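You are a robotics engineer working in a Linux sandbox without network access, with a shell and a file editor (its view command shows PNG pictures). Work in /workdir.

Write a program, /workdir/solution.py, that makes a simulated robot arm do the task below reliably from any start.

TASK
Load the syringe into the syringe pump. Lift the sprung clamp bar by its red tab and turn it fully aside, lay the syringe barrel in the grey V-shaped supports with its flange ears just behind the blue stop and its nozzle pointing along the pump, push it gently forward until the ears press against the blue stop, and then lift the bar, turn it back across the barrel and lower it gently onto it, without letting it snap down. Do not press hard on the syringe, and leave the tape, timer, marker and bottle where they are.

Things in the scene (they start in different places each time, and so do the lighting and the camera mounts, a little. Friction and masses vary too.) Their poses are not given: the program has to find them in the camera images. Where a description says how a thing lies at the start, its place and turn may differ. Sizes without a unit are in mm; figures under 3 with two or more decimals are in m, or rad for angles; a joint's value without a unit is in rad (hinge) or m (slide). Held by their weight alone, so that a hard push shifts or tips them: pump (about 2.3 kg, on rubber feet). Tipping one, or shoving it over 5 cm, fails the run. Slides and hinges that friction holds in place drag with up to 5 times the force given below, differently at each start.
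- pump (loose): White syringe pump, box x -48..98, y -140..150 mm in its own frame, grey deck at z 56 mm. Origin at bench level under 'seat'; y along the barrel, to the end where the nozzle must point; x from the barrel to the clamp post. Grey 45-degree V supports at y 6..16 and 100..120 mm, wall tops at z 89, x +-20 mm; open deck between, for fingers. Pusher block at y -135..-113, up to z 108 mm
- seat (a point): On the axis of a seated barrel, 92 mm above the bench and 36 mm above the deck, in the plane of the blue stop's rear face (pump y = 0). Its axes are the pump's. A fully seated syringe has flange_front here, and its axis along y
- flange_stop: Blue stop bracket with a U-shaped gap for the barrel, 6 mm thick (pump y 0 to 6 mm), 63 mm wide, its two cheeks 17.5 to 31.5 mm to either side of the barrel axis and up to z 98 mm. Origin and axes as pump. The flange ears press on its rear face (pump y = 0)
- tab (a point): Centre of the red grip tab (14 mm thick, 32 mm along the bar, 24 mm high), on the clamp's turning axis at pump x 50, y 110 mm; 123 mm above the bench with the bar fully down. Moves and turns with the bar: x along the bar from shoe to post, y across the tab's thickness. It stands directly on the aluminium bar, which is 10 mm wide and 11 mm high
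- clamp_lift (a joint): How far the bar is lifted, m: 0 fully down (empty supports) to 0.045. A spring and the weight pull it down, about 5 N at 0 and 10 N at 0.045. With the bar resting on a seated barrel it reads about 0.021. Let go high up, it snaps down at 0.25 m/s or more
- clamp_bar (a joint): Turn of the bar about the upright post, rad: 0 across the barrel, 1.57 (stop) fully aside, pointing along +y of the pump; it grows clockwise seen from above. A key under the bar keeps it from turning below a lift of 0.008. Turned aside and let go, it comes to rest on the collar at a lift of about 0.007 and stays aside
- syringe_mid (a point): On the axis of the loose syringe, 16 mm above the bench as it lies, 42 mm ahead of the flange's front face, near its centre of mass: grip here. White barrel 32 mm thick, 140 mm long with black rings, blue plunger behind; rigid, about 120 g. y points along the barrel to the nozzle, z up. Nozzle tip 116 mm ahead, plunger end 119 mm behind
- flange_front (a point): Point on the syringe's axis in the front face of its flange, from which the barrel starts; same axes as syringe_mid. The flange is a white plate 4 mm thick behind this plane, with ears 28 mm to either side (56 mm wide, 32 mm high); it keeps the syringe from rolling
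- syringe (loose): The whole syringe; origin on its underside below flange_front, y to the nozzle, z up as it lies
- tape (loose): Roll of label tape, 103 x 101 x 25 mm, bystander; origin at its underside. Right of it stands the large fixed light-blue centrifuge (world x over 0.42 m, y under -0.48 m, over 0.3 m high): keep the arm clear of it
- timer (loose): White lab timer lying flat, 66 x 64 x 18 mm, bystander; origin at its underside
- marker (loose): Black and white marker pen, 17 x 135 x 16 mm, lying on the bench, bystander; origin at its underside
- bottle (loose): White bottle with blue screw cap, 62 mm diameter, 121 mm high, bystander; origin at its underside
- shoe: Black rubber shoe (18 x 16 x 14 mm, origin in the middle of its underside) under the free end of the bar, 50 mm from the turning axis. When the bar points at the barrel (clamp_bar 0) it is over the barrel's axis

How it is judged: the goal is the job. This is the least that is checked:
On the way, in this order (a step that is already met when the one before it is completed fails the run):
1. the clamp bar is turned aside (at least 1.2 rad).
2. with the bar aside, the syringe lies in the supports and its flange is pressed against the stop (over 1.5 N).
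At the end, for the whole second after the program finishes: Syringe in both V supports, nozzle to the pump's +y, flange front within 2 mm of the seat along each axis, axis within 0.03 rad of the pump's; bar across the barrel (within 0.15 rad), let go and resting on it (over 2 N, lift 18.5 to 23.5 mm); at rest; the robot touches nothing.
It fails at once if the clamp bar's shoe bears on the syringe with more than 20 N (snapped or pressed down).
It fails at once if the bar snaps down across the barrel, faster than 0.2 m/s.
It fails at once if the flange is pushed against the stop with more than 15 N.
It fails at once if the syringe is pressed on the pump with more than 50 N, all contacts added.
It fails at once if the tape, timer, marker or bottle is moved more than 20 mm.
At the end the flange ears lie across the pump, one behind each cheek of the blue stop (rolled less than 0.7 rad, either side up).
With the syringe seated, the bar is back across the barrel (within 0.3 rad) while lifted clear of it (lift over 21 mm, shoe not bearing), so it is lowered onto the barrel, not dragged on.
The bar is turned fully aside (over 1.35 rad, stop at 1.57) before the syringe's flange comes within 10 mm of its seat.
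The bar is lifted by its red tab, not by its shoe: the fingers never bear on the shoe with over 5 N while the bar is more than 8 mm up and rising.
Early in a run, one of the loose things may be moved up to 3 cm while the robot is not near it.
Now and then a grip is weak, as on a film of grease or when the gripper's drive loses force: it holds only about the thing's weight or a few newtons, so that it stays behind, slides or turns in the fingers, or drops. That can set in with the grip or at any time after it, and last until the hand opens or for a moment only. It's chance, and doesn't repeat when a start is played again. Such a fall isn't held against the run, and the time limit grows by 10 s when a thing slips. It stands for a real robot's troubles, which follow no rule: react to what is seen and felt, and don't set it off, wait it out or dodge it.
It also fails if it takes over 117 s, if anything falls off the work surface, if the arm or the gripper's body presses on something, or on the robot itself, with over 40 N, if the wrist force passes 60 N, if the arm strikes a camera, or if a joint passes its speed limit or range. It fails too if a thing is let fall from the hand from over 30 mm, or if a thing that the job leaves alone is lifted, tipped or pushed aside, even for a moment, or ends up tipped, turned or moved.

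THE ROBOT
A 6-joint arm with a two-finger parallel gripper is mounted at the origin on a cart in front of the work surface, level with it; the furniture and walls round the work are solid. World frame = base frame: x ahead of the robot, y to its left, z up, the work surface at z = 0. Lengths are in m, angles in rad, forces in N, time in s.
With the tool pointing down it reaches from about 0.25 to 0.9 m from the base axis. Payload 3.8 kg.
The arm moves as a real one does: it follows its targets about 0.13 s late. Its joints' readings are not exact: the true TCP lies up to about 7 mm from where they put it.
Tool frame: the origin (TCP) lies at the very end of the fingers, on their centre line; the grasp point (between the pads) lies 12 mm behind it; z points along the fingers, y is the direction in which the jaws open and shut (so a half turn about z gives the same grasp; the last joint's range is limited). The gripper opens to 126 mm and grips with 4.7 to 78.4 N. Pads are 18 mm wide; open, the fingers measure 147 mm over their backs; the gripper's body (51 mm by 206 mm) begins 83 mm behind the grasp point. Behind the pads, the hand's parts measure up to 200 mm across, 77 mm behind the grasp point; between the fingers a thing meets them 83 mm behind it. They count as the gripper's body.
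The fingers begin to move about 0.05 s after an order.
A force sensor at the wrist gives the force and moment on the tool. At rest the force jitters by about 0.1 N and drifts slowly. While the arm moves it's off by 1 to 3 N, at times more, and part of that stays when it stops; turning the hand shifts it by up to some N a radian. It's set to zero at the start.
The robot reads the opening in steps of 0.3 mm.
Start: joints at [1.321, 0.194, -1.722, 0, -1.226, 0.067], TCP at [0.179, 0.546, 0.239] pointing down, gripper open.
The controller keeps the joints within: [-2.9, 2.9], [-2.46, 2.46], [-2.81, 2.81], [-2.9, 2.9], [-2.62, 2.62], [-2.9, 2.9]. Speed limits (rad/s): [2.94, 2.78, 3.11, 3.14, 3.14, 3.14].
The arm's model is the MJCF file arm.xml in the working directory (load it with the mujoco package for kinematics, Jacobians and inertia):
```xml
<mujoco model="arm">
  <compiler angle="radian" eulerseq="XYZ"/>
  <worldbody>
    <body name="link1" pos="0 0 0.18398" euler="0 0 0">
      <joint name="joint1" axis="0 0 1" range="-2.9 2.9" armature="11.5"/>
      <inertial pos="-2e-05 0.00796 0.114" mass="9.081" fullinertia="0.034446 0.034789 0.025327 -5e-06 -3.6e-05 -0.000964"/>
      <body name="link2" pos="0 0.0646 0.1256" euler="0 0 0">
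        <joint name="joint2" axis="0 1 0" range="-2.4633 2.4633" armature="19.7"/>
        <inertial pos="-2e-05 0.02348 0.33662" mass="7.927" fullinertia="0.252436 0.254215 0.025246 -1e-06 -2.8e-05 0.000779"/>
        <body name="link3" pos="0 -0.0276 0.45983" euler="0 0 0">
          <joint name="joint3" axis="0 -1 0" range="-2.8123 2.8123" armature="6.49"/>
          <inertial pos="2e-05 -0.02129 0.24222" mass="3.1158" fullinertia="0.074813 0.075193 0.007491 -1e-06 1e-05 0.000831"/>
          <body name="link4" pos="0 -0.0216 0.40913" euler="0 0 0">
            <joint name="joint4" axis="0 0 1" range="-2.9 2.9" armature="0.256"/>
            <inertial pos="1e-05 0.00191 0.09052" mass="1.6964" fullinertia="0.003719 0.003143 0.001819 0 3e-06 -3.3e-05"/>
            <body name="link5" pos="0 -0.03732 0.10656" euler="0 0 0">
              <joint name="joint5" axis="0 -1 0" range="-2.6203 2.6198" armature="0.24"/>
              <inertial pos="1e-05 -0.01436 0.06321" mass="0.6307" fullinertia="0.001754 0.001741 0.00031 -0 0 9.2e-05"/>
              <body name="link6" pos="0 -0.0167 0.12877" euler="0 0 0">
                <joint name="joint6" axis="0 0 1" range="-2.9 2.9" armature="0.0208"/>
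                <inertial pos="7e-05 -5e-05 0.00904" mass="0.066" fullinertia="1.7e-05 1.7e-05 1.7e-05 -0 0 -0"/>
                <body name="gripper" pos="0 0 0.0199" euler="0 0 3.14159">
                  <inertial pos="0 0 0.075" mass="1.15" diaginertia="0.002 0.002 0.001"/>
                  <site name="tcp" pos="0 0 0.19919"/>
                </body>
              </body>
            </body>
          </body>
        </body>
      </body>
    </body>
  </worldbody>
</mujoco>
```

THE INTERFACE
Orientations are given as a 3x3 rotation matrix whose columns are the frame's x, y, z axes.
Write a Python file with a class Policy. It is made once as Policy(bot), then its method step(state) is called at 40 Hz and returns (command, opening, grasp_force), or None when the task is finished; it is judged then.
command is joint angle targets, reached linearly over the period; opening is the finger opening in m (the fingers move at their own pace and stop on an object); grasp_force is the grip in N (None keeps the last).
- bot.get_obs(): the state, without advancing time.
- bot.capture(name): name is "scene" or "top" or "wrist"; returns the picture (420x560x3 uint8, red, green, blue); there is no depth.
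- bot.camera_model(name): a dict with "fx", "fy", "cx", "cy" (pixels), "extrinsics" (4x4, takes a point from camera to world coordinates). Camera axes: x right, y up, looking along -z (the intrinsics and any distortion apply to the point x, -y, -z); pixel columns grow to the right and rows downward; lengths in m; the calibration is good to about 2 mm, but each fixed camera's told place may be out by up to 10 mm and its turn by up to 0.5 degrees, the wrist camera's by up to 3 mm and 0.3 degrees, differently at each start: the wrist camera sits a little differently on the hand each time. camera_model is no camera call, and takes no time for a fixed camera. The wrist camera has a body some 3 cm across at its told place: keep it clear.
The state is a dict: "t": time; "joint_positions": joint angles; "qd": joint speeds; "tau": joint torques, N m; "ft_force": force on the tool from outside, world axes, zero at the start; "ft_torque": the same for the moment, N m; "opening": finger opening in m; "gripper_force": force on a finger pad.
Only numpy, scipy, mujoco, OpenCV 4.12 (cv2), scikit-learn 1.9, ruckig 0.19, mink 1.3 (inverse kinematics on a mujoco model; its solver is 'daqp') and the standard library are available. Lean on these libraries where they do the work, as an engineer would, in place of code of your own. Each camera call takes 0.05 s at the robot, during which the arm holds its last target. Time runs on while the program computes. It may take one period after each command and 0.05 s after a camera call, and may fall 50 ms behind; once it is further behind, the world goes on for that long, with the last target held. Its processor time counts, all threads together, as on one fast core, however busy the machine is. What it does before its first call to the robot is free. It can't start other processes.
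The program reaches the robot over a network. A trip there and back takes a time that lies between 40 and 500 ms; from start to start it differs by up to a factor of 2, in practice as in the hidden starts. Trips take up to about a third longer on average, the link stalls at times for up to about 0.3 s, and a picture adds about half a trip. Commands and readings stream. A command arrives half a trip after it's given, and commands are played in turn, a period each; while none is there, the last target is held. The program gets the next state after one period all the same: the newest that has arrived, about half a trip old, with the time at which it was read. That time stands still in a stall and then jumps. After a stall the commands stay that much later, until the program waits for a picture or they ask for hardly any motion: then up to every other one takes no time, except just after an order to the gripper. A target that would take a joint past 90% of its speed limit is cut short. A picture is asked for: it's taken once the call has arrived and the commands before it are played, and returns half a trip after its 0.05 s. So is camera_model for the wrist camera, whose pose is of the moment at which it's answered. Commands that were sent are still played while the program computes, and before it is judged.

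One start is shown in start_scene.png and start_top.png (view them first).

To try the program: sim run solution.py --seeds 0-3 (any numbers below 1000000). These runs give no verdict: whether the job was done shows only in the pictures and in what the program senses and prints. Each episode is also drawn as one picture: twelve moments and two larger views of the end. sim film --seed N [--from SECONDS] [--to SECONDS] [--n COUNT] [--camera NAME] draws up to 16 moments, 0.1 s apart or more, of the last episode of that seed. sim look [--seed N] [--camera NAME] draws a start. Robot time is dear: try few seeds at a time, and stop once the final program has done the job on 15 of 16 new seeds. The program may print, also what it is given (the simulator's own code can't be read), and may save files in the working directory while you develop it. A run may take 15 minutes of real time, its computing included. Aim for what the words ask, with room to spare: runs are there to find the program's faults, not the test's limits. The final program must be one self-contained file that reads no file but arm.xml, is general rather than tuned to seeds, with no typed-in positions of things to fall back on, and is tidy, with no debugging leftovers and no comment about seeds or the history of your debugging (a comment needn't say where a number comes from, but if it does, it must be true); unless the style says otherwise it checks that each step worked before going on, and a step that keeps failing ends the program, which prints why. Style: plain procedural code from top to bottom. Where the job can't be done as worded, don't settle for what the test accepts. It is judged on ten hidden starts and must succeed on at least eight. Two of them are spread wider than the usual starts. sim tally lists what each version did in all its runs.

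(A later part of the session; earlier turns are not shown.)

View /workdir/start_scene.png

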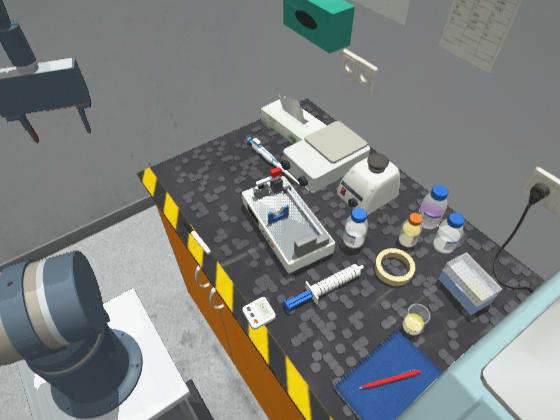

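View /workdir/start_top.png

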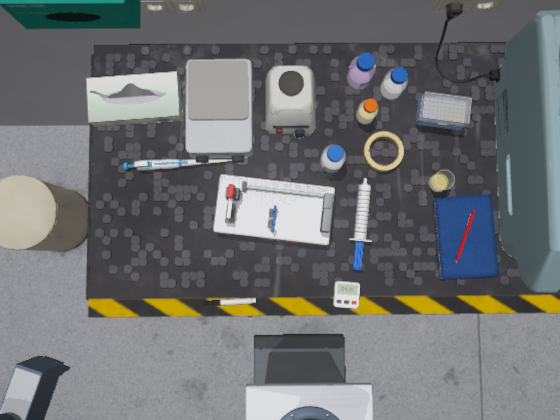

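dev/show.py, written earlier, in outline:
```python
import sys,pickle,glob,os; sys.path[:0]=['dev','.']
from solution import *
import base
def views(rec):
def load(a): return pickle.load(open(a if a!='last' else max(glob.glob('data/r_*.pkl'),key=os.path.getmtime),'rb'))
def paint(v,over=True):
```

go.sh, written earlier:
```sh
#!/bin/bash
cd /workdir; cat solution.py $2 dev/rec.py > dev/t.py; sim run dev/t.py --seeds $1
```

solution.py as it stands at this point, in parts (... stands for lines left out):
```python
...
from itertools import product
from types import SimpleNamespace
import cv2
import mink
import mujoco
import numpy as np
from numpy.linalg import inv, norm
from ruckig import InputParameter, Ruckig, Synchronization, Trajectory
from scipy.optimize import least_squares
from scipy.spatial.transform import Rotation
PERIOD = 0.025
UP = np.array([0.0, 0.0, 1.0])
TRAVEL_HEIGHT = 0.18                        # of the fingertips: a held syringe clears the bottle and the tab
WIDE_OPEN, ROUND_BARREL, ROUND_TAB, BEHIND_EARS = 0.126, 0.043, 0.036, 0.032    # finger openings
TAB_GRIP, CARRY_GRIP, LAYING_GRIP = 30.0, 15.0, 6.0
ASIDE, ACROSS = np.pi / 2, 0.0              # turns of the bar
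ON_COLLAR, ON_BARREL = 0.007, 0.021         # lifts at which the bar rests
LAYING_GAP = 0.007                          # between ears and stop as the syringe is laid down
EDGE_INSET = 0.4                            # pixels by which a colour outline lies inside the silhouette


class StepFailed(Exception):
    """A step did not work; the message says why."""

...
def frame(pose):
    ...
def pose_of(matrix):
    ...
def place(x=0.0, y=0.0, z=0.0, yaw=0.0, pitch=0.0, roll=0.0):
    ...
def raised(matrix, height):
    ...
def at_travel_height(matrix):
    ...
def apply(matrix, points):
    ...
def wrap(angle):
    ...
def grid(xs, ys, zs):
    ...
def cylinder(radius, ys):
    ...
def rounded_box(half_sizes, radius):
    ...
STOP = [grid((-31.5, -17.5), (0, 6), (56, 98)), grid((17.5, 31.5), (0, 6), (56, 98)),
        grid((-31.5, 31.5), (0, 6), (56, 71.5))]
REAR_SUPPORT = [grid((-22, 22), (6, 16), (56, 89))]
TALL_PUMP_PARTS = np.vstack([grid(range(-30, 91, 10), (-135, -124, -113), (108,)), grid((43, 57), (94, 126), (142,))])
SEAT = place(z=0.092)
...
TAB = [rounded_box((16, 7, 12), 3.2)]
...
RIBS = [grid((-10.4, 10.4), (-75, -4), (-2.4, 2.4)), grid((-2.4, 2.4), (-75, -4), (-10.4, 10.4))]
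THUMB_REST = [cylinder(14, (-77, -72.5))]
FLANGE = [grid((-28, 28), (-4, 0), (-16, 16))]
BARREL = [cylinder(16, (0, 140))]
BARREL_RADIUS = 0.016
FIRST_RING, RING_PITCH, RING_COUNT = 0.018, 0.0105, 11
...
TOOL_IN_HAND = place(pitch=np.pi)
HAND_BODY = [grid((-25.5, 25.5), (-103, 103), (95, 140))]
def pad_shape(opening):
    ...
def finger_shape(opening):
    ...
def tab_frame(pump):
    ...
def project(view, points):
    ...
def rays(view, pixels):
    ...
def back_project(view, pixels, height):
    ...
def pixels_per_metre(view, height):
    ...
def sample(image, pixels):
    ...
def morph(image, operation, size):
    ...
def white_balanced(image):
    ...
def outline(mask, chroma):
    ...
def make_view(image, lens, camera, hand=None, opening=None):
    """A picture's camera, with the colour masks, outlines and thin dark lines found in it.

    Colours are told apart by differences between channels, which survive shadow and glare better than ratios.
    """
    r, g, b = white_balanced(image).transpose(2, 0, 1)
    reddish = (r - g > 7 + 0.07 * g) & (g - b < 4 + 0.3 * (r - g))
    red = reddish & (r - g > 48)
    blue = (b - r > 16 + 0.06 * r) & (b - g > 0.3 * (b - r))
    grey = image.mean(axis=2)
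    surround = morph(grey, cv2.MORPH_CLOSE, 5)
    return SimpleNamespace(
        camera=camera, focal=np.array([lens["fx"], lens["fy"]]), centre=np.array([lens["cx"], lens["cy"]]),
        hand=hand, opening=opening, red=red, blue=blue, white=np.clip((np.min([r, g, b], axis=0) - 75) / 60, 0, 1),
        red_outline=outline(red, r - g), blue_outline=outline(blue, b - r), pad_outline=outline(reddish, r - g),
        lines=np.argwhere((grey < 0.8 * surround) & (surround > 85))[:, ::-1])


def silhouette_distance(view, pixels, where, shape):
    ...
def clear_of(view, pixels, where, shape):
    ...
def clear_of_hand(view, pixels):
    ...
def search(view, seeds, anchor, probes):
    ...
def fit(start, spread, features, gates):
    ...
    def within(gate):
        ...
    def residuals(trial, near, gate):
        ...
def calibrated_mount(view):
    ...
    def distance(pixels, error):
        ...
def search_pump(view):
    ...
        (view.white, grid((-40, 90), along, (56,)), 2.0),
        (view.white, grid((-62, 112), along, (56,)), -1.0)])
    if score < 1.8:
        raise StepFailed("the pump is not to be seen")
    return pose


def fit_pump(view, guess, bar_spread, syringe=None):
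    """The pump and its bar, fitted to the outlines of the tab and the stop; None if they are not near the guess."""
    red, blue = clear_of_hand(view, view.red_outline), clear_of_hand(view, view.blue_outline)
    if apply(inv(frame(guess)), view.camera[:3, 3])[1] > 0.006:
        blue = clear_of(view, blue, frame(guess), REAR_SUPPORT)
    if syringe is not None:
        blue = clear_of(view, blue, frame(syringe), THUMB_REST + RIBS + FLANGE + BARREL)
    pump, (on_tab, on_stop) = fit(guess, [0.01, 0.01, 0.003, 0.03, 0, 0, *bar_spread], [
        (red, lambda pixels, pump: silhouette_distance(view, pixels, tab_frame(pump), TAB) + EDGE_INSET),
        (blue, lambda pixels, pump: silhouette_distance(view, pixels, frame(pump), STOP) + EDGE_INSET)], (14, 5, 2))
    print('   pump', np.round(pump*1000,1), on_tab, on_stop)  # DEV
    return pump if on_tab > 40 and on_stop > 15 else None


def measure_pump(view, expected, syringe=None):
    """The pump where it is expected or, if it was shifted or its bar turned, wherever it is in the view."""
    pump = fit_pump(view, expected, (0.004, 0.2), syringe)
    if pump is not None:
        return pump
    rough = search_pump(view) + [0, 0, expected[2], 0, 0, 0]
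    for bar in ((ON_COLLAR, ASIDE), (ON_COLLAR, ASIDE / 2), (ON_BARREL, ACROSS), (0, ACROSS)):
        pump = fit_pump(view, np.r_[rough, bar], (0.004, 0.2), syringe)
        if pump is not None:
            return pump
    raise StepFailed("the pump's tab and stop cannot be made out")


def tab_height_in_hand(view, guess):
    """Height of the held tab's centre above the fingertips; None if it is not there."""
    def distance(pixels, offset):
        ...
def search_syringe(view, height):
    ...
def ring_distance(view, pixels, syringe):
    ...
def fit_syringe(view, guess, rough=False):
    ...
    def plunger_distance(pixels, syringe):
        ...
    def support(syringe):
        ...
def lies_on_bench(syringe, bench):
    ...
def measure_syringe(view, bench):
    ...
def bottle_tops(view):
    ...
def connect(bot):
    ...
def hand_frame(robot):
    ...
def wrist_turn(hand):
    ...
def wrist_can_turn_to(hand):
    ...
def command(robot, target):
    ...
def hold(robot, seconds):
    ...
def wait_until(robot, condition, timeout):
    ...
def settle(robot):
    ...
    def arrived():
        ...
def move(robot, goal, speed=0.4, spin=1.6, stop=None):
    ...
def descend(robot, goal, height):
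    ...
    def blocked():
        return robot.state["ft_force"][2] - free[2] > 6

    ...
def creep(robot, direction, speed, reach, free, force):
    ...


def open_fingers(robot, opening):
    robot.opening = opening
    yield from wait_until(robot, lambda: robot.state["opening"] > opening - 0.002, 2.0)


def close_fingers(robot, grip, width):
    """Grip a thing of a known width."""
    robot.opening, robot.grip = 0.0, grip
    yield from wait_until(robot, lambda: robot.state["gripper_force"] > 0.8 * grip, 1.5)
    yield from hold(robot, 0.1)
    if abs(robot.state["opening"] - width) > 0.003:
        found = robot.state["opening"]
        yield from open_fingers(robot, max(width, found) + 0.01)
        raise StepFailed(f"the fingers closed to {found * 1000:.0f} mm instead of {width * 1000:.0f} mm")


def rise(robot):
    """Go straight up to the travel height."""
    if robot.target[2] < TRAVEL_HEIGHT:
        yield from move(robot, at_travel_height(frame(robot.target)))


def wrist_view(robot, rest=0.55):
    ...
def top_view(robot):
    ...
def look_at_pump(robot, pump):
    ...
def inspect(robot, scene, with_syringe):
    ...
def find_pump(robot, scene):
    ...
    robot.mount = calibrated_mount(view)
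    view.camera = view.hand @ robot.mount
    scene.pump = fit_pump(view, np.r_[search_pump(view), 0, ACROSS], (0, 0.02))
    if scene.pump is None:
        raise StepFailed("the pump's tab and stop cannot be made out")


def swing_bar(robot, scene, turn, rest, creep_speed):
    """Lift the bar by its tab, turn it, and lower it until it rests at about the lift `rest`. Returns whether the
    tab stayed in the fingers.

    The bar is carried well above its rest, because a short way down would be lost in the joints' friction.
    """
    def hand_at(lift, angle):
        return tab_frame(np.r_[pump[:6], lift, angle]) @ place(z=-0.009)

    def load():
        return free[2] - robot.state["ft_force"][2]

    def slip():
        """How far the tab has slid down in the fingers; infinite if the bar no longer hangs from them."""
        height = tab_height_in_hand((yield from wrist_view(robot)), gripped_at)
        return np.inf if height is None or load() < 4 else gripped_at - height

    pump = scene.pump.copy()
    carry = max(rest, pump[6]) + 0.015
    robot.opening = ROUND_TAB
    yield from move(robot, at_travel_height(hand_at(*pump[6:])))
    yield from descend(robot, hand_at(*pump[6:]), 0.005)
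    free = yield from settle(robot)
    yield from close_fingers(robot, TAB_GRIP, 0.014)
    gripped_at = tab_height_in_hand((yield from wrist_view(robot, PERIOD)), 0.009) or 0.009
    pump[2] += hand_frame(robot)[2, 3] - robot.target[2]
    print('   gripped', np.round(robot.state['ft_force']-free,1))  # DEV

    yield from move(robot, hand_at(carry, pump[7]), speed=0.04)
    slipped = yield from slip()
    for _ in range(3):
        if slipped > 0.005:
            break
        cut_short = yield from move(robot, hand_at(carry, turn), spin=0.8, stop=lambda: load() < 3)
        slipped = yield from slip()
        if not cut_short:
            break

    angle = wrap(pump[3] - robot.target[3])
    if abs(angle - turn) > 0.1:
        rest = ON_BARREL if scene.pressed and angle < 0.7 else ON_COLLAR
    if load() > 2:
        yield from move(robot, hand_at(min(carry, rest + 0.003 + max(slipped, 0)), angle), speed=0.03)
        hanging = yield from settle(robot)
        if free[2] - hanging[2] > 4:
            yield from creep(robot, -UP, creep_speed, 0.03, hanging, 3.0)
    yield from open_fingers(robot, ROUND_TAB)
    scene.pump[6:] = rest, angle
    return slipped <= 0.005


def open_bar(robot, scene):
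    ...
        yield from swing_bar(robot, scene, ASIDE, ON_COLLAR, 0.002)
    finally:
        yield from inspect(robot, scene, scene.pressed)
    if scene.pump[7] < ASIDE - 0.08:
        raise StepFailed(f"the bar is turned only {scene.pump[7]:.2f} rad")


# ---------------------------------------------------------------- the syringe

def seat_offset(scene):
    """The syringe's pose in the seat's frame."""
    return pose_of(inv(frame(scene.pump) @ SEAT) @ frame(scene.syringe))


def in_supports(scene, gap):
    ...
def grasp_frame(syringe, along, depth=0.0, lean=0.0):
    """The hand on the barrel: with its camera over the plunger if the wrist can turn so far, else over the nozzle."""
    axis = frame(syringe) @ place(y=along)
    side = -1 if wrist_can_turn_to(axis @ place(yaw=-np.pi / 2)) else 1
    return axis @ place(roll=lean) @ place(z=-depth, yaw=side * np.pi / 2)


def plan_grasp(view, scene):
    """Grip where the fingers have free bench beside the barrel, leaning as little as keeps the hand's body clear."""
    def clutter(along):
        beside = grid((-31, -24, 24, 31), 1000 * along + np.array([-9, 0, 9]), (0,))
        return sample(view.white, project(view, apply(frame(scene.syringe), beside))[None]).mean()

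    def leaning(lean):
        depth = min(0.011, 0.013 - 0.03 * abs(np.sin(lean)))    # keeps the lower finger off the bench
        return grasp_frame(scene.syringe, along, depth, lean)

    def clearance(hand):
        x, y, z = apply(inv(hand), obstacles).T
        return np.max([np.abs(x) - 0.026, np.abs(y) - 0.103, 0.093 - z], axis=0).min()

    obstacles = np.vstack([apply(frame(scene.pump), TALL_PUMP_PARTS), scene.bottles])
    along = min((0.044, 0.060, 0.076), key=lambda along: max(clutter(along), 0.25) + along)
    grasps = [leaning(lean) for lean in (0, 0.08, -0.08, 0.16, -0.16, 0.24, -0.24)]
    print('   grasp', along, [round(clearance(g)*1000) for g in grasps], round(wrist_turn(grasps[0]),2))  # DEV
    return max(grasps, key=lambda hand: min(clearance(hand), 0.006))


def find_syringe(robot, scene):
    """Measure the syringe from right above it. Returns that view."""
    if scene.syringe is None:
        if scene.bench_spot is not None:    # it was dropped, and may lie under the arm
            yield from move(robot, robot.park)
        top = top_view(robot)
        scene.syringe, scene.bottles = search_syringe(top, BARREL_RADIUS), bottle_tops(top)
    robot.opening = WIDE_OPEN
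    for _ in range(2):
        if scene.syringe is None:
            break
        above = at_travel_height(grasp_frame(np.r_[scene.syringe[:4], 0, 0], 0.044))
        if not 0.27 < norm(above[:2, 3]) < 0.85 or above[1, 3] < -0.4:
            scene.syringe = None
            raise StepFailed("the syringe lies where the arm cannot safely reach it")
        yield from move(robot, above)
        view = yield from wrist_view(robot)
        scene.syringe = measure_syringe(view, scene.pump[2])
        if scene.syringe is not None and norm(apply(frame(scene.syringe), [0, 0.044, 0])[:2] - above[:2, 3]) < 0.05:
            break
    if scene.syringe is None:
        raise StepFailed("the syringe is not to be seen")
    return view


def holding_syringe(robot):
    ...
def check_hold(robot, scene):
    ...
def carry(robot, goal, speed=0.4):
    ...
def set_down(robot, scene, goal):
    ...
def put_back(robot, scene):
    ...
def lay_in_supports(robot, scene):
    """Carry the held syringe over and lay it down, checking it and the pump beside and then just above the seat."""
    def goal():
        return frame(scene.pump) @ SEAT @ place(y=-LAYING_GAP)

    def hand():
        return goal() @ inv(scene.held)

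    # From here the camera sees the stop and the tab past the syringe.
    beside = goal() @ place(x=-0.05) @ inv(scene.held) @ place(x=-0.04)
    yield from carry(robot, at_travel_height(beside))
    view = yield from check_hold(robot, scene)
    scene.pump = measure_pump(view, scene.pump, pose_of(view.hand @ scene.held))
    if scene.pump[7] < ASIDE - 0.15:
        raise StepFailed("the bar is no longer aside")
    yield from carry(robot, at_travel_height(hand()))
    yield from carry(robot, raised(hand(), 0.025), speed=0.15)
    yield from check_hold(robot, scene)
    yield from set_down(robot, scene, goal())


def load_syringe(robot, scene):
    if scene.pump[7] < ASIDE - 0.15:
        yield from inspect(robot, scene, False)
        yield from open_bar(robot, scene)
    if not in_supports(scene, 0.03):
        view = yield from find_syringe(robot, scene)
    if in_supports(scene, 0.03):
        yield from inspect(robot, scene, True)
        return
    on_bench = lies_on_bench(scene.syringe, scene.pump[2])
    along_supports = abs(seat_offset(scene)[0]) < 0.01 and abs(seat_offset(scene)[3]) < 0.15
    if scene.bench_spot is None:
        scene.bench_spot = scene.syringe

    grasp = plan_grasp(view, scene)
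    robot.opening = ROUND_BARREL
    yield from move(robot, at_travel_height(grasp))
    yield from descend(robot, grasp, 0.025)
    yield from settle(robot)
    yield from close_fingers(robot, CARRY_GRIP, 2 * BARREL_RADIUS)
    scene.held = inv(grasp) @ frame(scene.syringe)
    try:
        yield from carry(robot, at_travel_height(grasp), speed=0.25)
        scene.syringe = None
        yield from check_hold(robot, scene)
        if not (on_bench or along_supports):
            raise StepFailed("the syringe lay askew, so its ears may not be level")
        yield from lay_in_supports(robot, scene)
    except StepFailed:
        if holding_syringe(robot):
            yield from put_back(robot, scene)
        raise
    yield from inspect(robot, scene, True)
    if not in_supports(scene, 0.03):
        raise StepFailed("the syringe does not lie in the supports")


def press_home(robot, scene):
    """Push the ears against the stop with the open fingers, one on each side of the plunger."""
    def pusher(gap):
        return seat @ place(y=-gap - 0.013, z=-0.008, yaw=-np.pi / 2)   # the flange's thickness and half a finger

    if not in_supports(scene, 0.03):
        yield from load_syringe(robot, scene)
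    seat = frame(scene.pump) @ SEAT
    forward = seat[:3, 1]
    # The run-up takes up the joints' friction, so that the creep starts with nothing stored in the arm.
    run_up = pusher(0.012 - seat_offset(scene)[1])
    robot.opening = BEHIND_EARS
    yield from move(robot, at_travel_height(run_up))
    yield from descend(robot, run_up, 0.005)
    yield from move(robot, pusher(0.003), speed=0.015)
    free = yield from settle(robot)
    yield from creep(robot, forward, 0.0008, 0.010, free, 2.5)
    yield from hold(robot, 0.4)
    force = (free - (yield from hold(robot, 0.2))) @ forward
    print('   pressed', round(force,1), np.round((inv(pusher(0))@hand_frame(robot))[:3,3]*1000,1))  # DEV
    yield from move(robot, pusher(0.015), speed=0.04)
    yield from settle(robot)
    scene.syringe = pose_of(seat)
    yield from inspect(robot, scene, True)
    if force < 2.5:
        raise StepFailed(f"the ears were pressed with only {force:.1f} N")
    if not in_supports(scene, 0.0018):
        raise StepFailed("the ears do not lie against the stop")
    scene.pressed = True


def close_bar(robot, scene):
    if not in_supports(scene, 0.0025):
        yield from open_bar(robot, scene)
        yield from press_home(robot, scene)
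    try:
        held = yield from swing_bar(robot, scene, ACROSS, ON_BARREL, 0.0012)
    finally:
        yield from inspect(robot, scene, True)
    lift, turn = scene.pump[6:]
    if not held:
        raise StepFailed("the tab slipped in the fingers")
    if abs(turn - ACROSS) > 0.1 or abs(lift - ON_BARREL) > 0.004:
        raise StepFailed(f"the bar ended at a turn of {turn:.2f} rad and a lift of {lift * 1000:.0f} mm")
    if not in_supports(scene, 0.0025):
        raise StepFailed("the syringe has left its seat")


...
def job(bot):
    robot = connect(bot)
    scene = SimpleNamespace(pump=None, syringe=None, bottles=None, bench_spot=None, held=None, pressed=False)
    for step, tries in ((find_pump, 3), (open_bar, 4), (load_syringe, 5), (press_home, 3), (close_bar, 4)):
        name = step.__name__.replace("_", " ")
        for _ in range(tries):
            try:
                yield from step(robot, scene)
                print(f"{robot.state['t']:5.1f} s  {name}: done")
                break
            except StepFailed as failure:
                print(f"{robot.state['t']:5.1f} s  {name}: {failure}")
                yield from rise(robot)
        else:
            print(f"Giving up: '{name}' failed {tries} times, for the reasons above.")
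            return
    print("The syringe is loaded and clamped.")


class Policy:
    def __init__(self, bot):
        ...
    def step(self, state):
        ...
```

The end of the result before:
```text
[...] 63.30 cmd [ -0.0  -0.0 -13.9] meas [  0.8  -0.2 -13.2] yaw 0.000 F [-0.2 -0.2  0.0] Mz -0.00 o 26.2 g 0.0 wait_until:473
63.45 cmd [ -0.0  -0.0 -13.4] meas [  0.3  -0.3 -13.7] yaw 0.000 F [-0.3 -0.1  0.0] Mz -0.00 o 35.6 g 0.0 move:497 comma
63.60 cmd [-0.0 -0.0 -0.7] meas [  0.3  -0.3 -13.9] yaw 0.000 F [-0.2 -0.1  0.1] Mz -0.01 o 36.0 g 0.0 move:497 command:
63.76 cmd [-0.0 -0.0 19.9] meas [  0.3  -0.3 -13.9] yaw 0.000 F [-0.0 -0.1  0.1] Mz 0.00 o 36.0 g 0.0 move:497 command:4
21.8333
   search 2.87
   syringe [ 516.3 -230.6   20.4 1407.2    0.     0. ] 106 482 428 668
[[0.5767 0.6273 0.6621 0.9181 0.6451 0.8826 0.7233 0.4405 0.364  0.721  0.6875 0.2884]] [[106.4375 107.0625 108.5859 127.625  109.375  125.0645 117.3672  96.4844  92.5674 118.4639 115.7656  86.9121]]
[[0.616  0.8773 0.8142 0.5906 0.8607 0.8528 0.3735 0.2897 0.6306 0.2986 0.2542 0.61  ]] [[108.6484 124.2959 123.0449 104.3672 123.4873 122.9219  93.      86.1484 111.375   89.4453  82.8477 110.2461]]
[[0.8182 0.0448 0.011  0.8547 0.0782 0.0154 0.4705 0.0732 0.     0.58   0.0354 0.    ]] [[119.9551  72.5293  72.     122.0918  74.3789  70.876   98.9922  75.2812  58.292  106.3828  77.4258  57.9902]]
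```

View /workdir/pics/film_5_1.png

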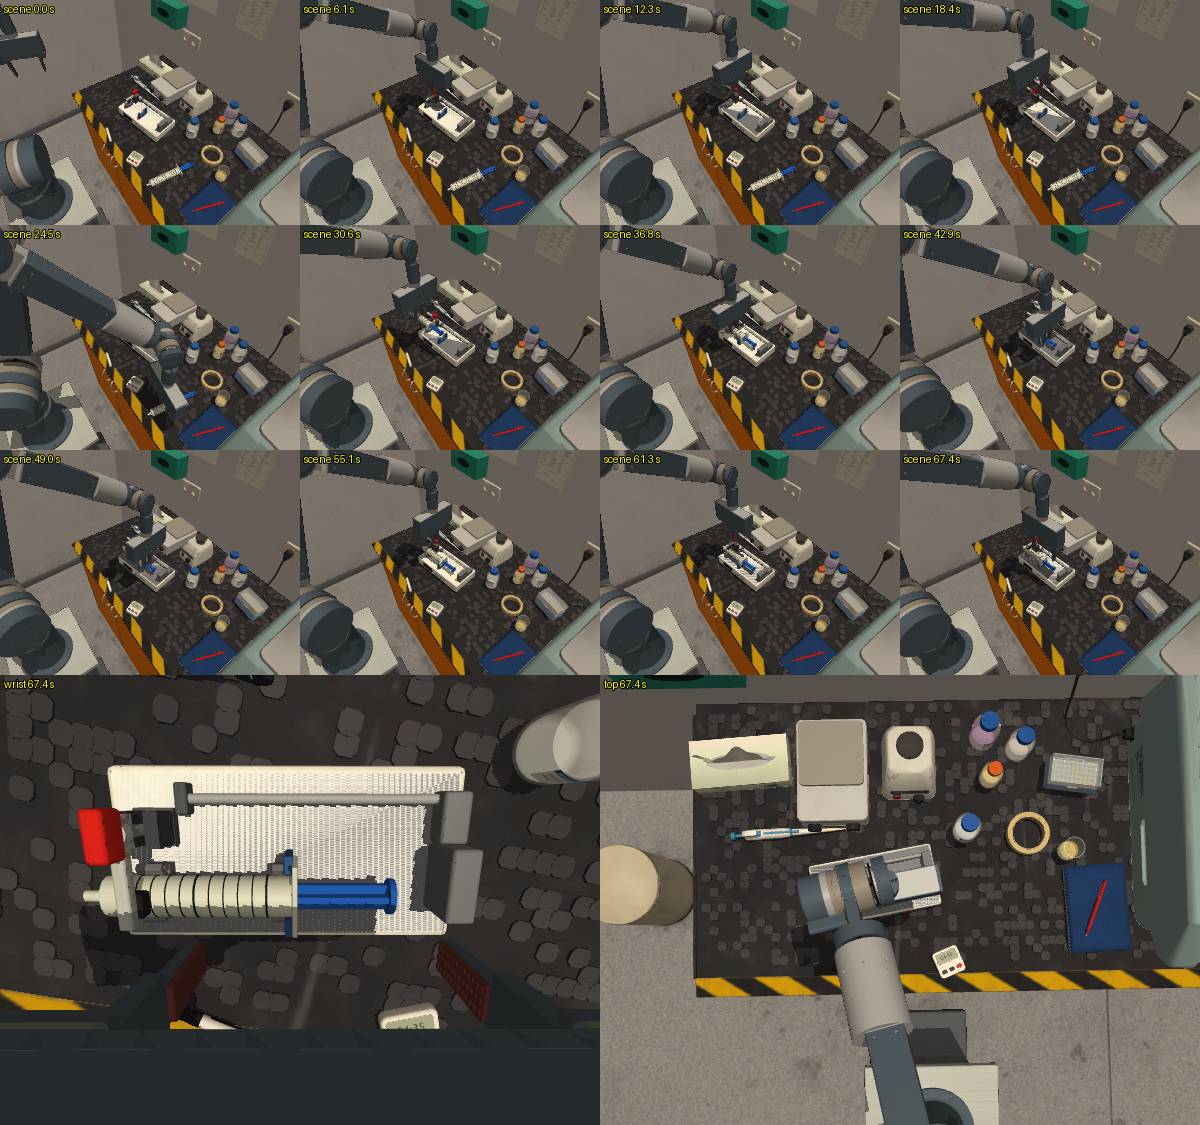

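```bash
cd /workdir; python - <<'E'
s=open('solution.py').read()
def rep(a,b,n=1):
    global s
    assert s.count(a)==n,(a,s.count(a)); s=s.replace(a,b)
def between(a,b,new):
    global s
    i=s.index(a); j=s.index(b,i); s=s[:i]+new+s[j:]
rep("hand=hand, opening=opening, red=red, blue=blue, white=np.clip((np.min([r, g, b], axis=0) - 75) / 60, 0, 1),","hand=hand, opening=opening, red=red, blue=blue, grey=grey,\n        white=np.clip((np.min([r, g, b], axis=0) - 75) / 60, 0, 1),")
rep("free[2] > 6","free[2] > 7")
between("def close_fingers","def rise",'''def close_fingers(robot, grip, width):
    """Grip a thing of a known width; let go again if it is not held as it should be."""
    robot.opening, robot.grip = 0.0, grip
    yield from wait_until(robot, lambda: robot.state["gripper_force"] > 0.8 * grip, 1.5)
    yield from hold(robot, 0.1)
    opening, force = robot.state["opening"], robot.state["gripper_force"]
    if abs(opening - width) > 0.003 or force < 0.5 * grip:
        yield from open_fingers(robot, max(width, opening) + 0.01)
        raise StepFailed(f"the fingers closed to {opening * 1000:.0f} mm with {force:.0f} N, "
                         f"not to {width * 1000:.0f} mm with {grip:.0f} N")


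''')
between("def swing_bar","# ---------------------------------------------------------------- the syringe",'''def hand_on_tab(pump, lift, turn):
    return tab_frame(np.r_[pump[:6], lift, turn]) @ place(z=-TAB_DEPTH)


def grip_tab(robot, scene):
    """Take hold of the tab. Returns the wrist force from just before."""
    grasp = hand_on_tab(scene.pump, *scene.pump[6:])
    robot.opening = ROUND_TAB
    try:
        yield from move(robot, at_travel_height(grasp))
        yield from descend(robot, grasp, 0.005)
        free = yield from settle(robot)
        yield from close_fingers(robot, TAB_GRIP, 0.014)
    except StepFailed:
        yield from inspect(robot, scene, scene.pressed)
        raise
    return free


def swing_bar(robot, scene, turn, rest, creep_speed):
    """Lift the bar by its tab, turn it, lower it until it is felt to rest at about the lift `rest`, and look at it.

    Returns whether the tab stayed in the fingers.
    """
    def load():
        return free[2] - robot.state["ft_force"][2]

    def slip():
        """How far the tab has slid down in the fingers; infinite if the bar no longer hangs from them."""
        height = tab_height_in_hand((yield from wrist_view(robot)), gripped_at)
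        return np.inf if height is None or load() < 4 else gripped_at - height

    free = yield from grip_tab(robot, scene)
    gripped_at = tab_height_in_hand((yield from wrist_view(robot, PERIOD)), TAB_DEPTH) or TAB_DEPTH
    print('   gripped', np.round(robot.state['ft_force']-free,1))  # DEV
    # Lifts are counted from where the hand has taken hold, with the bar on one of its known rests.
    pump = scene.pump.copy()
    lift = min((0, ON_COLLAR, ON_BARREL), key=lambda known: abs(known - pump[6]))
    pump[2] += hand_frame(robot)[2, 3] - hand_on_tab(pump, lift, 0)[2, 3]

    # The bar is carried well above its rest, because a short way down would be lost in the joints' friction.
    carry_lift = max(rest, lift) + 0.017
    yield from move(robot, hand_on_tab(pump, carry_lift, pump[7]), speed=0.04)
    slipped = yield from slip()
    cut_short = True
    while cut_short and slipped < 0.005:
        cut_short = yield from move(robot, hand_on_tab(pump, carry_lift, turn), spin=0.8, stop=lambda: load() < 3)
        slipped = yield from slip()

    reached = wrap(pump[3] - robot.target[3])
    if abs(reached - turn) > 0.1:
        rest = ON_BARREL if scene.pressed and reached < 0.7 else ON_COLLAR
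    if load() > 2:
        just_above = min(carry_lift, rest + 0.0035 + max(slipped, 0))
        yield from move(robot, hand_on_tab(pump, just_above, reached), speed=0.045)
        hanging = yield from settle(robot)
        if free[2] - hanging[2] > 4:
            yield from creep(robot, -UP, creep_speed, 0.035, hanging, 3.0)
            print('   rested', round((hand_frame(robot)[2,3]-hand_on_tab(pump,0,0)[2,3])*1000,1), round((robot.target[2]-hand_on_tab(pump,0,0)[2,3])*1000,1), np.round(hanging-free,1))  # DEV
    yield from open_fingers(robot, ROUND_TAB)
    scene.pump[6:] = rest, reached
    yield from inspect(robot, scene, scene.pressed)
    return slipped < 0.005


def bar_is_aside(scene):
    return scene.pump[7] > ASIDE - 0.08


def open_bar(robot, scene):
    held = yield from swing_bar(robot, scene, ASIDE, ON_COLLAR, 0.002)
    if not bar_is_aside(scene):
        raise StepFailed(f"the bar is turned only {scene.pump[7]:.2f} rad" + ("" if held else ": its tab slipped"))


''')
rep("LAYING_GAP = 0.007 ","TAB_DEPTH = 0.009                           # of the fingertips below the tab's centre\nLAYING_GAP = 0.007 ")
between("def plan_grasp","def find_syringe",'''def grip_spot(view, scene):
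    """The first of the places along the barrel that has nothing bright lying where the fingers go."""
    def cluttered(along):
        def brightness(xs, z):
            points = grid(xs, 1000 * along + np.arange(-9, 10, 3), (z,))
            return sample(view.grey, project(view, apply(frame(scene.syringe), points))[None])

        return np.mean(brightness((-31, -24, 24, 31), 0) > 0.65 * np.median(brightness((0,), 16))) > 0.1

    return min(scene.grip_spots, key=cluttered)


def plan_grasp(scene, along):
    """The grasp that leans as little as will keep the hand's body clear of the pump and the bottles."""
    def leaning(lean):
        depth = min(0.011, 0.013 - 0.03 * abs(np.sin(lean)))    # keeps the lower finger off the bench
        return grasp_frame(scene.syringe, along, depth, lean)

    def clearance(hand):
        x, y, z = apply(inv(hand), obstacles).T
        return np.max([np.abs(x) - 0.026, np.abs(y) - 0.103, 0.093 - z], axis=0).min()

    obstacles = np.vstack([apply(frame(scene.pump), TALL_PUMP_PARTS), scene.bottles])
    grasps = [leaning(lean) for lean in (0, 0.08, -0.08, 0.16, -0.16, 0.24, -0.24)]
    print('   grasp', along, [round(clearance(g)*1000) for g in grasps], round(wrist_turn(grasps[0]),2))  # DEV
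    return max(grasps, key=lambda hand: min(clearance(hand), 0.006))


''')
rep('''    scene.pump = measure_pump(view, scene.pump, pose_of(view.hand @ scene.held))
    if scene.pump[7] < ASIDE - 0.15:
        raise StepFailed("the bar is no longer aside")
''','''    scene.doubt_pump = True
    scene.pump = measure_pump(view, scene.pump, pose_of(view.hand @ scene.held))
    if not bar_is_aside(scene):
        raise StepFailed("the bar is no longer aside")
    scene.doubt_pump = False
''')
between("def load_syringe","def press_home",'''def transfer(robot, scene, view):
    """Pick the syringe up and lay it in the supports. If that goes wrong while it is still held, put it back."""
    x, _, _, yaw, _, _ = seat_offset(scene)
    ears_level = lies_on_bench(scene.syringe, scene.pump[2]) or abs(x) < 0.01 and abs(yaw) < 0.15
    along = grip_spot(view, scene)
    grasp = plan_grasp(scene, along)
    robot.opening = ROUND_BARREL
    yield from move(robot, at_travel_height(grasp))
    try:
        yield from descend(robot, grasp, 0.025)
    except StepFailed:
        scene.grip_spots.sort(key=lambda spot: spot == along)
        raise
    yield from settle(robot)
    yield from close_fingers(robot, CARRY_GRIP, 2 * BARREL_RADIUS)
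    scene.held = inv(grasp) @ frame(scene.syringe)
    try:
        yield from carry(robot, at_travel_height(grasp), speed=0.25)
        scene.syringe = None
        yield from check_hold(robot, scene)
        if not ears_level:
            raise StepFailed("the syringe lay askew, so it is laid flat on the bench first")
        yield from lay_in_supports(robot, scene)
    except StepFailed:
        if holding_syringe(robot):
            yield from put_back(robot, scene)
        raise


def load_syringe(robot, scene):
    if scene.doubt_pump:
        yield from inspect(robot, scene, False)
    if not bar_is_aside(scene):
        yield from open_bar(robot, scene)
    view = yield from find_syringe(robot, scene)
    if scene.bench_spot is None:
        scene.bench_spot = scene.syringe
    if not in_supports(scene, 0.03):    # a dropped syringe may have fallen into them
        yield from transfer(robot, scene, view)
    yield from inspect(robot, scene, True)
    if not in_supports(scene, 0.03):
        raise StepFailed("the syringe does not lie in the supports")


''')
rep('''    try:
        held = yield from swing_bar(robot, scene, ACROSS, ON_BARREL, 0.0012)
    finally:
        yield from inspect(robot, scene, True)
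''','''    held = yield from swing_bar(robot, scene, ACROSS, ON_BARREL, 0.0012)
''')
rep("held=None, pressed=False)","held=None,\n                            grip_spots=[0.044, 0.060, 0.076], doubt_pump=False, pressed=False)")
open('solution.py','w').write(s)
E
python - <<'E' | grep -v '^   '
import sys; sys.path.insert(0,'/workdir/dev')
from show import *
V=views(load('last')); print([round(v.t,1) for v in V])
sc=SimpleNamespace(syringe=measure_syringe(V[7],.004),grip_spots=[.044,.06,.076]); print(grip_spot(V[7],sc))
rng=np.random.default_rng(0); true=np.array([557.5,115.2,3.8,184.8,0,0,8.1,1572.5])/1e3
for v,S in((V[9],np.array([501.4,137.2,190.8,184.6,0,0])/1e3),(V[5],None)):
  for k in range(16):
    a=rng.uniform(0,7); d=rng.uniform(.005,.03); g=true+[d*np.cos(a),d*np.sin(a),0,rng.uniform(-.1,.1)*(k%2),0,0,0,0]
    try: print(round(d*1e3),np.round((measure_pump(v,g,S)-true)*1e3,1))
    except StepFailed as e: print(e)
E
```

```text
[0.6, 3.2, 7.2, 8.8, 12.1, 18.4, 18.9, 21.8, 28.5, 31.2, 33.6, 39.2, 50.9, 54.6, 56.4, 59.6, 65.8]
0.044
12 [ 0.5 -0.4 -1.   5.5  0.   0.   1.5  6.4]
25 [-0.2  0.   0.4 -1.6  0.   0.  -0.4 -1.6]
23 [-0.2  0.   0.4 -1.6  0.   0.  -0.4 -1.6]
25 [-0.2  0.   0.4 -1.6  0.   0.  -0.4 -1.6]
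6 [ 0.1 -0.  -0.3  0.8  0.   0.   0.4  1. ]
27 [ 0.2 -0.2 -0.6  2.1  0.   0.   0.9  2.5]
16 [ -0.5   4.7  -3.6 -24.8   0.    0.   -3.7 -32.4]
22 [-0.2  0.   0.4 -1.6  0.   0.  -0.4 -1.6]
15 [ -1.9  -0.3   0.2 -12.    0.    0.    1.2  -9.2]
22 [-0.2  0.   0.4 -1.6  0.   0.  -0.4 -1.6]
15 [ 1.2 -1.3 -1.1 15.8  0.   0.   3.1 19.3]
18 [ 1.  -2.6  1.7 20.6  0.   0.   2.6 29.4]
27 [-0.2  0.   0.4 -1.6  0.   0.  -0.4 -1.6]
19 [ -1.2   4.5  -3.  -29.6   0.    0.   -3.8 -36.4]
13 [-0.3 -0.2  0.2 -0.3  0.   0.   0.4  0.8]
11 [ 0.3  0.  -0.5  2.3  0.   0.   0.4  2.2]
26 [-0.8 -0.5 -0.5  0.1  0.   0.   0.2 -7.2]
27 [-0.8 -0.5 -0.5  0.1  0.   0.   0.2 -7.2]
9 [-0.9 -0.5 -0.8 -0.5  0.   0.   0.6 -7.7]
11 [-0.8 -0.5 -0.5  0.1  0.   0.   0.2 -7.2]
10 [-0.9 -0.5 -0.8 -0.6  0.   0.   0.6 -7.8]
12 [-0.8 -0.5 -0.5  0.1  0.   0.   0.2 -7.2]
29 [-0.8 -0.5 -0.8 -0.2  0.   0.   0.5 -7.4]
21 [-0.7 -0.5 -0.6  1.2  0.   0.   0.3 -6.5]
29 [-0.8 -0.5 -0.5  0.1  0.   0.   0.2 -7.2]
21 [-0.7 -0.5 -0.7  0.9  0.   0.   0.4 -6.9]
17 [-0.8 -0.5 -0.5  0.1  0.   0.   0.2 -7.2]
18 [-0.8 -0.5 -0.5  0.1  0.   0.   0.2 -7.2]
23 [-0.8 -0.5 -0.5  0.1  0.   0.   0.2 -7.2]
8 [-0.7 -0.5 -0.7  0.5  0.   0.   0.4 -6.9]
29 [-0.8 -0.5 -0.5  0.1  0.   0.   0.2 -7.2]
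30 [-0.8 -0.5 -0.5  0.1  0.   0.   0.2 -7.2]
```

```bash
cd /workdir; cat > dev/ed.py <<'E'
s=open('/workdir/solution.py').read()
def rep(a,b,n=1):
    global s
    assert s.count(a)==n,(a,s.count(a)); s=s.replace(a,b); open('/workdir/solution.py','w').write(s)
def between(a,b,new):
    global s
    i=s.index(a); j=s.index(b,i); s=s[:i]+new+s[j:]; open('/workdir/solution.py','w').write(s)
E
python - <<'E'
import sys; sys.path.insert(0,'/workdir/dev')
from ed import *
between("def fit_pump","def measure_pump",'''def fit_pump(view, guess, bar_spread, syringe=None):
    """The pump and its bar, fitted to the outlines of the tab and the stop; None if they are not near the guess."""
    def tab_distance(pixels, pump):
        return silhouette_distance(view, pixels, tab_frame(pump), TAB) + EDGE_INSET

    def stop_distance(pixels, pump):
        return silhouette_distance(view, pixels, frame(pump), STOP) + EDGE_INSET

    red, blue = clear_of_hand(view, view.red_outline), clear_of_hand(view, view.blue_outline)
    if syringe is not None:
        blue = clear_of(view, blue, frame(syringe), THUMB_REST + RIBS + FLANGE + BARREL)
    spread = [0.01, 0.01, 0.003, 0.03, 0, 0, *bar_spread]
    for _ in range(4):
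        behind_support = apply(inv(frame(guess)), view.camera[:3, 3])[1] > 0.006
        stop = clear_of(view, blue, frame(guess), REAR_SUPPORT) if behind_support else blue
        pump, (on_tab, on_stop) = fit(guess, spread, [(red, tab_distance), (stop, stop_distance)], (14, 5, 2))
        if norm(pump[:2] - guess[:2]) < 0.003:
            print('   pump', np.round(pump*1000,1), on_tab, on_stop)  # DEV
            return pump if on_tab > 40 and on_stop > 15 else None
        guess = np.r_[pump[:2], guess[2], pump[3:6], guess[6:]]
    return None


''')
E
python - <<'E' | grep -v '^   '
import sys; sys.path.insert(0,'/workdir/dev')
from show import *
V=views(load('last'))
rng=np.random.default_rng(0); true=np.array([557.5,115.2,3.8,184.8,0,0,8.1,1572.5])/1e3
for v,S in((V[9],np.array([501.4,137.2,190.8,184.6,0,0])/1e3),(V[5],None)):
  E=[]
  for k in range(60):
    a=rng.uniform(0,7); d=rng.uniform(.002,.03); g=true+[d*np.cos(a),d*np.sin(a),0,rng.uniform(-.1,.1)*(k%2),0,0,0,0]
    try: E.append((measure_pump(v,g,S)-true)*1e3)
    except StepFailed as e: print(e)
  print(np.abs(E).max(0))
E
dev/go.sh 14; dev/go.sh 21; dev/go.sh 9
```

```text
[0.1815 0.0764 0.4474 1.5641 0.     0.     0.5038 1.5563]
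[0.8494 0.5262 0.7783 0.505  0.     0.     0.5829 7.6768]
seed 14: ran (88.75 s, 1.49 s of it while the program computed)
  peaks (forces smoothed over 0.04 s; joint_speed as a share of its limit): {'wrist_N': 12.65, 'joint_speed': 0.74}
  printed:
       pump [554.3  26.9   5.3 151.9   0.    0.    0.    0.7] 142 87
      3.1 s  find pump: done
       tab 12.8 6
       gripped [ 1.2 -6.5  1.4]
       tab 12.2 3
       rested 0.5 -2.7 [-4.6 -2.  -7.8]
       pump [541.4  28.    3.2 131.4   0.    0.    2.8  49.4] 144 165
     24.5 s  open bar: the bar is turned only 0.05 rad: its tab slipped
       tab 7.6 49
       gripped [ 0.7 -4.9  0.6]
       tab 8.2 21
       tab 7.9 56
       rested 7.1 4.3 [ 4.4  4.3 -6.3]
       pump [ 543.3   29.     3.4  127.4    0.     0.     8.1 1565.1] 124 163
     39.3 s  open bar: done
       search 3.0
       search 2.92
       syringe [  483.9  -210.5    21.1 -1718.8     0.      0. ] 86 502 445 664
       grasp 0.044 [5, 11, -3, 18, -11, 25, -17] 0.16
       syringe [  483.8  -210.1   190.1 -1720.4     0.      0.5] 0 1212 1301 1317
       held [  -44.      0.2    10.9 -1572.5     1.4   -80. ] [-0.1  0.   0.3 -1.8  1.2  0. ]
       syringe [499.  -24.2 191.4 125.9   0.    1.3] 0 1278 1456 1396
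       held [  -44.      0.3    10.8 -1573.7     1.5   -80. ] [-0.1 -0.  -0.1 -1.2  0.   0. ]
       pump [ 543.5   28.7    3.2  131.6    0.     0.     9.8 1573.3] 176 55
       syringe [544.2  22.4 119.5 133.7   0.    1.5] 0 1272 1398 1378
       held [  -44.      0.2    10.9 -1572.8     1.7   -80. ] [ 0.1  0.   0.   0.9  0.3 -0. ]
       landed True 5.0 [-0.2 -0.1  5.1]
       syringe [545.2  22.8  97.3 129.9   0.    0. ] 117 731 718 937
       pump [ 543.9   29.2    2.9  127.2    0.     0.     9.3 1564.8] 125 83
       in seat [ 0.5 -6.5  2.5  2.7  0.   0. ]
     59.5 s  load syringe: done
       pressed 6.1 [ 0.7 -0.1 -0.1]
       syringe [543.8  30.2  96.9 126.5   0.   -0. ] 93 756 719 1044
       pump [ 543.9   29.5    3.3  129.4    0.     0.     9.1 1565.6] 126 48
       in seat [-0.   0.7  1.6 -2.9  0.  -0. ]
     71.7 s  press home: done
       tab 6.6 57
       gripped [ 0.6 -0.  -0.6]
       tab 6.7 30
       tab 7.3 47
       rested 20.9 20.4 [ 2.6  2.4 -7.9]
       syringe [543.3  30.2  96.3 115.    0.   -0. ] 76 611 586 770
       pump [544.4  29.6   4.1 131.4   0.    0.   22.2   0.2] 164 52
       in seat [ -1.    0.8   0.1 -16.4   0.   -0. ]
     87.2 s  close bar: done
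    The syringe is loaded and clamped.
    saved data/r_2218043.pkl
seed 14 drawn, picture: /workdir/pics/film_6_14.png
1 run
seed 21: ran (110.05 s, 1.93 s of it while the program computed)
  peaks (forces smoothed over 0.04 s; joint_speed as a share of its limit): {'wrist_N': 11.84, 'joint_speed': 0.36}
  printed:
       pump [ 519.4   45.     4.6 -153.6    0.     0.     0.     0.1] 144 118
      3.4 s  find pump: done
       tab -2.2 15
       gripped [ 0.6  2.7 -0.1]
       tab -15.0 3
       rested 0.1 -9.4 [-4.5 -2.8 -8.2]
       pump [ 540.7   43.3    2.2 -167.     0.     0.     3.4   -9.2] 154 171
     28.9 s  open bar: the bar is turned only -0.01 rad: its tab slipped
       tab 7.7 56
       gripped [-0.1 -1.4  0.3]
       tab 8.0 56
       tab 8.0 56
       rested 7.1 5.9 [ 2.8  4.6 -6.1]
       pump [ 540.8   43.2    3.3 -165.7    0.     0.     8.2 1574.1] 127 179
     43.9 s  open bar: done
       search 3.0
       search 2.85
       syringe [  432.   -227.2    21.7 -1228.2     0.      0. ] 135 454 413 687
       grasp 0.076 [8, 14, 4, 17, -1, 25, -1] -2.5
     52.6 s  load syringe: the syringe slipped out of the fingers
       search 2.87
       syringe [  441.3  -218.3    21.8 -1215.7     0.      0. ] 131 480 425 707
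       grasp 0.06 [5, 12, 5, 14, 5, 24, 5] -2.49
       syringe [  441.8  -217.9   188.1 -1214.6     0.      0.8] 275 686 820 1104
       held [  59.3    0.1    8.7 1572.     0.5  -80. ] [-0.   0.7 -1.9  1.1  0.6 -0. ]
       syringe [ 496.9   84.1  188.7 -166.1    0.    -0. ] 277 687 862 1119
       held [  59.3    0.1    8.7 1571.3    0.7  -80. ] [-0.  -0.   0.  -0.7  0.1  0. ]
       pump [ 541.6   43.7    2.8 -165.2    0.     0.     8.9 1586.5] 115 112
       syringe [ 540.    37.8  114.7 -171.7   55.5    0.8] 275 739 836 1099
       held [  57.7   -0.2    4.2 1568.1   58.8  -80.1] [-0.7  1.5 -4.5 -7.8 57.7  0. ]
       landed True 0.3 [ 0.3 -0.6  3.7]
       syringe [ 540.1   35.5   96.8 -165.5    0.     0. ] 185 776 732 1059
       pump [ 541.4   43.5    3.2 -165.     0.     0.     9.  1576. ] 125 86
       in seat [ 0.  -8.1  1.6 -0.5  0.   0. ]
     72.0 s  load syringe: done
       pressed 5.6 [ 0.8 -0.2 -0.2]
       syringe [ 541.2   43.8   96.4 -164.7    0.     0. ] 179 771 800 1120
       pump [ 541.2   43.3    2.9 -165.3    0.     0.     8.9 1578.4] 124 49
       in seat [-0.1  0.5  1.5  0.6  0.   0. ]
     84.2 s  press home: done
       tab 9.3 55
       gripped [ 1.9 -3.  -0.3]
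       tab 10.1 51
       tab 10.4 53
       rested 20.9 12.2 [-4.5 -3.1 -8.5]
       syringe [ 541.6   44.1   96.  -169.8    0.     0. ] 88 659 631 892
       pump [ 541.3   43.7    3.7 -165.5    0.     0.    22.4   -1.9] 165 50
       in seat [ 0.2  0.4  0.4 -4.2  0.   0. ]
    108.4 s  close bar: done
    The syringe is loaded and clamped.
    saved data/r_2218966.pkl
seed 21 drawn, picture: /workdir/pics/film_7_21.png
1 run
seed 9: ran (80.61 s, 1.62 s of it while the program computed)
  peaks (forces smoothed over 0.04 s; joint_speed as a share of its limit): {'wrist_N': 11.67, 'joint_speed': 0.66}
  printed:
       pump [566.5 131.1   5.  122.6   0.    0.    0.    0. ] 79 153
      3.0 s  find pump: done
       tab 9.1 26
       gripped [ 0.2 -1.4  0.1]
       tab 9.5 21
       tab 9.3 23
       rested 7.1 -2.2 [-4.9 -2.5 -7. ]
       pump [ 566.2  131.4    4.6  115.1    0.     0.     7.4 1590.3] 65 170
     22.5 s  open bar: done
       search 2.98
       search 2.77
       syringe [  518.1  -238.9    21.3 -1532.6     0.      0. ] 85 456 409 595
       grasp 0.044 [69, 69, 69, 69, 69, 69, 69] 0.36
       syringe [  517.1  -239.1   190.4 -1534.8     0.      0.6] 0 1189 1278 1279
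       held [  -44.5     0.1    11.2 -1572.1     1.2     0. ] [-0.1 -0.5  0.2 -1.3  1.2  0. ]
       syringe [521.4  78.5 191.  111.9   0.    0.8] 0 1238 1400 1370
       held [  -44.5     0.3    11.1 -1574.9     1.6     0. ] [-0.2 -0.  -0.  -2.8  0.3  0. ]
       pump [ 566.7  132.8    4.8  110.3    0.     0.     7.1 1563.4] 106 23
       syringe [567.2 126.2 120.9 113.6   0.    1.6] 0 1220 1392 1357
       held [  -44.5     0.1    11.2 -1572.2     1.8     0. ] [ 0.2  0.   0.   2.7  0.2 -0. ]
       landed True 4.7 [-3.2 -1.   4.7]
       syringe [567.1 126.4  96.9 114.2   0.    0. ] 185 761 728 1048
       pump [ 566.6  131.9    4.6  114.8    0.     0.     7.8 1584. ] 64 85
       in seat [-0.1 -5.5  0.4 -0.6  0.   0. ]
     43.5 s  load syringe: done
       pressed 4.2 [ 0.5 -0.1 -0.3]
       syringe [566.5 132.3  97.  113.6   0.    0. ] 186 772 750 1092
       pump [ 566.5  131.6    4.6  114.7    0.     0.     8.  1584.7] 67 48
       in seat [ 0.   0.7  0.4 -1.1  0.   0. ]
     54.9 s  press home: done
       tab 8.9 18
       gripped [ 2.  -2.3 -0.3]
       tab 9.6 18
       tab 9.8 18
       rested 20.9 11.7 [-3.8 -3.3 -9. ]
       syringe [566.8 133.   96.5 108.8   0.    0. ] 125 641 618 903
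       pump [567.  132.5   4.4 116.    0.    0.   22.   -2.1] 90 38
       in seat [-0.2  0.6  0.  -7.2  0.   0. ]
     79.1 s  close bar: done
    The syringe is loaded and clamped.
    saved data/r_2219610.pkl
seed 9 drawn, picture: /workdir/pics/film_8_9.png
1 run
```

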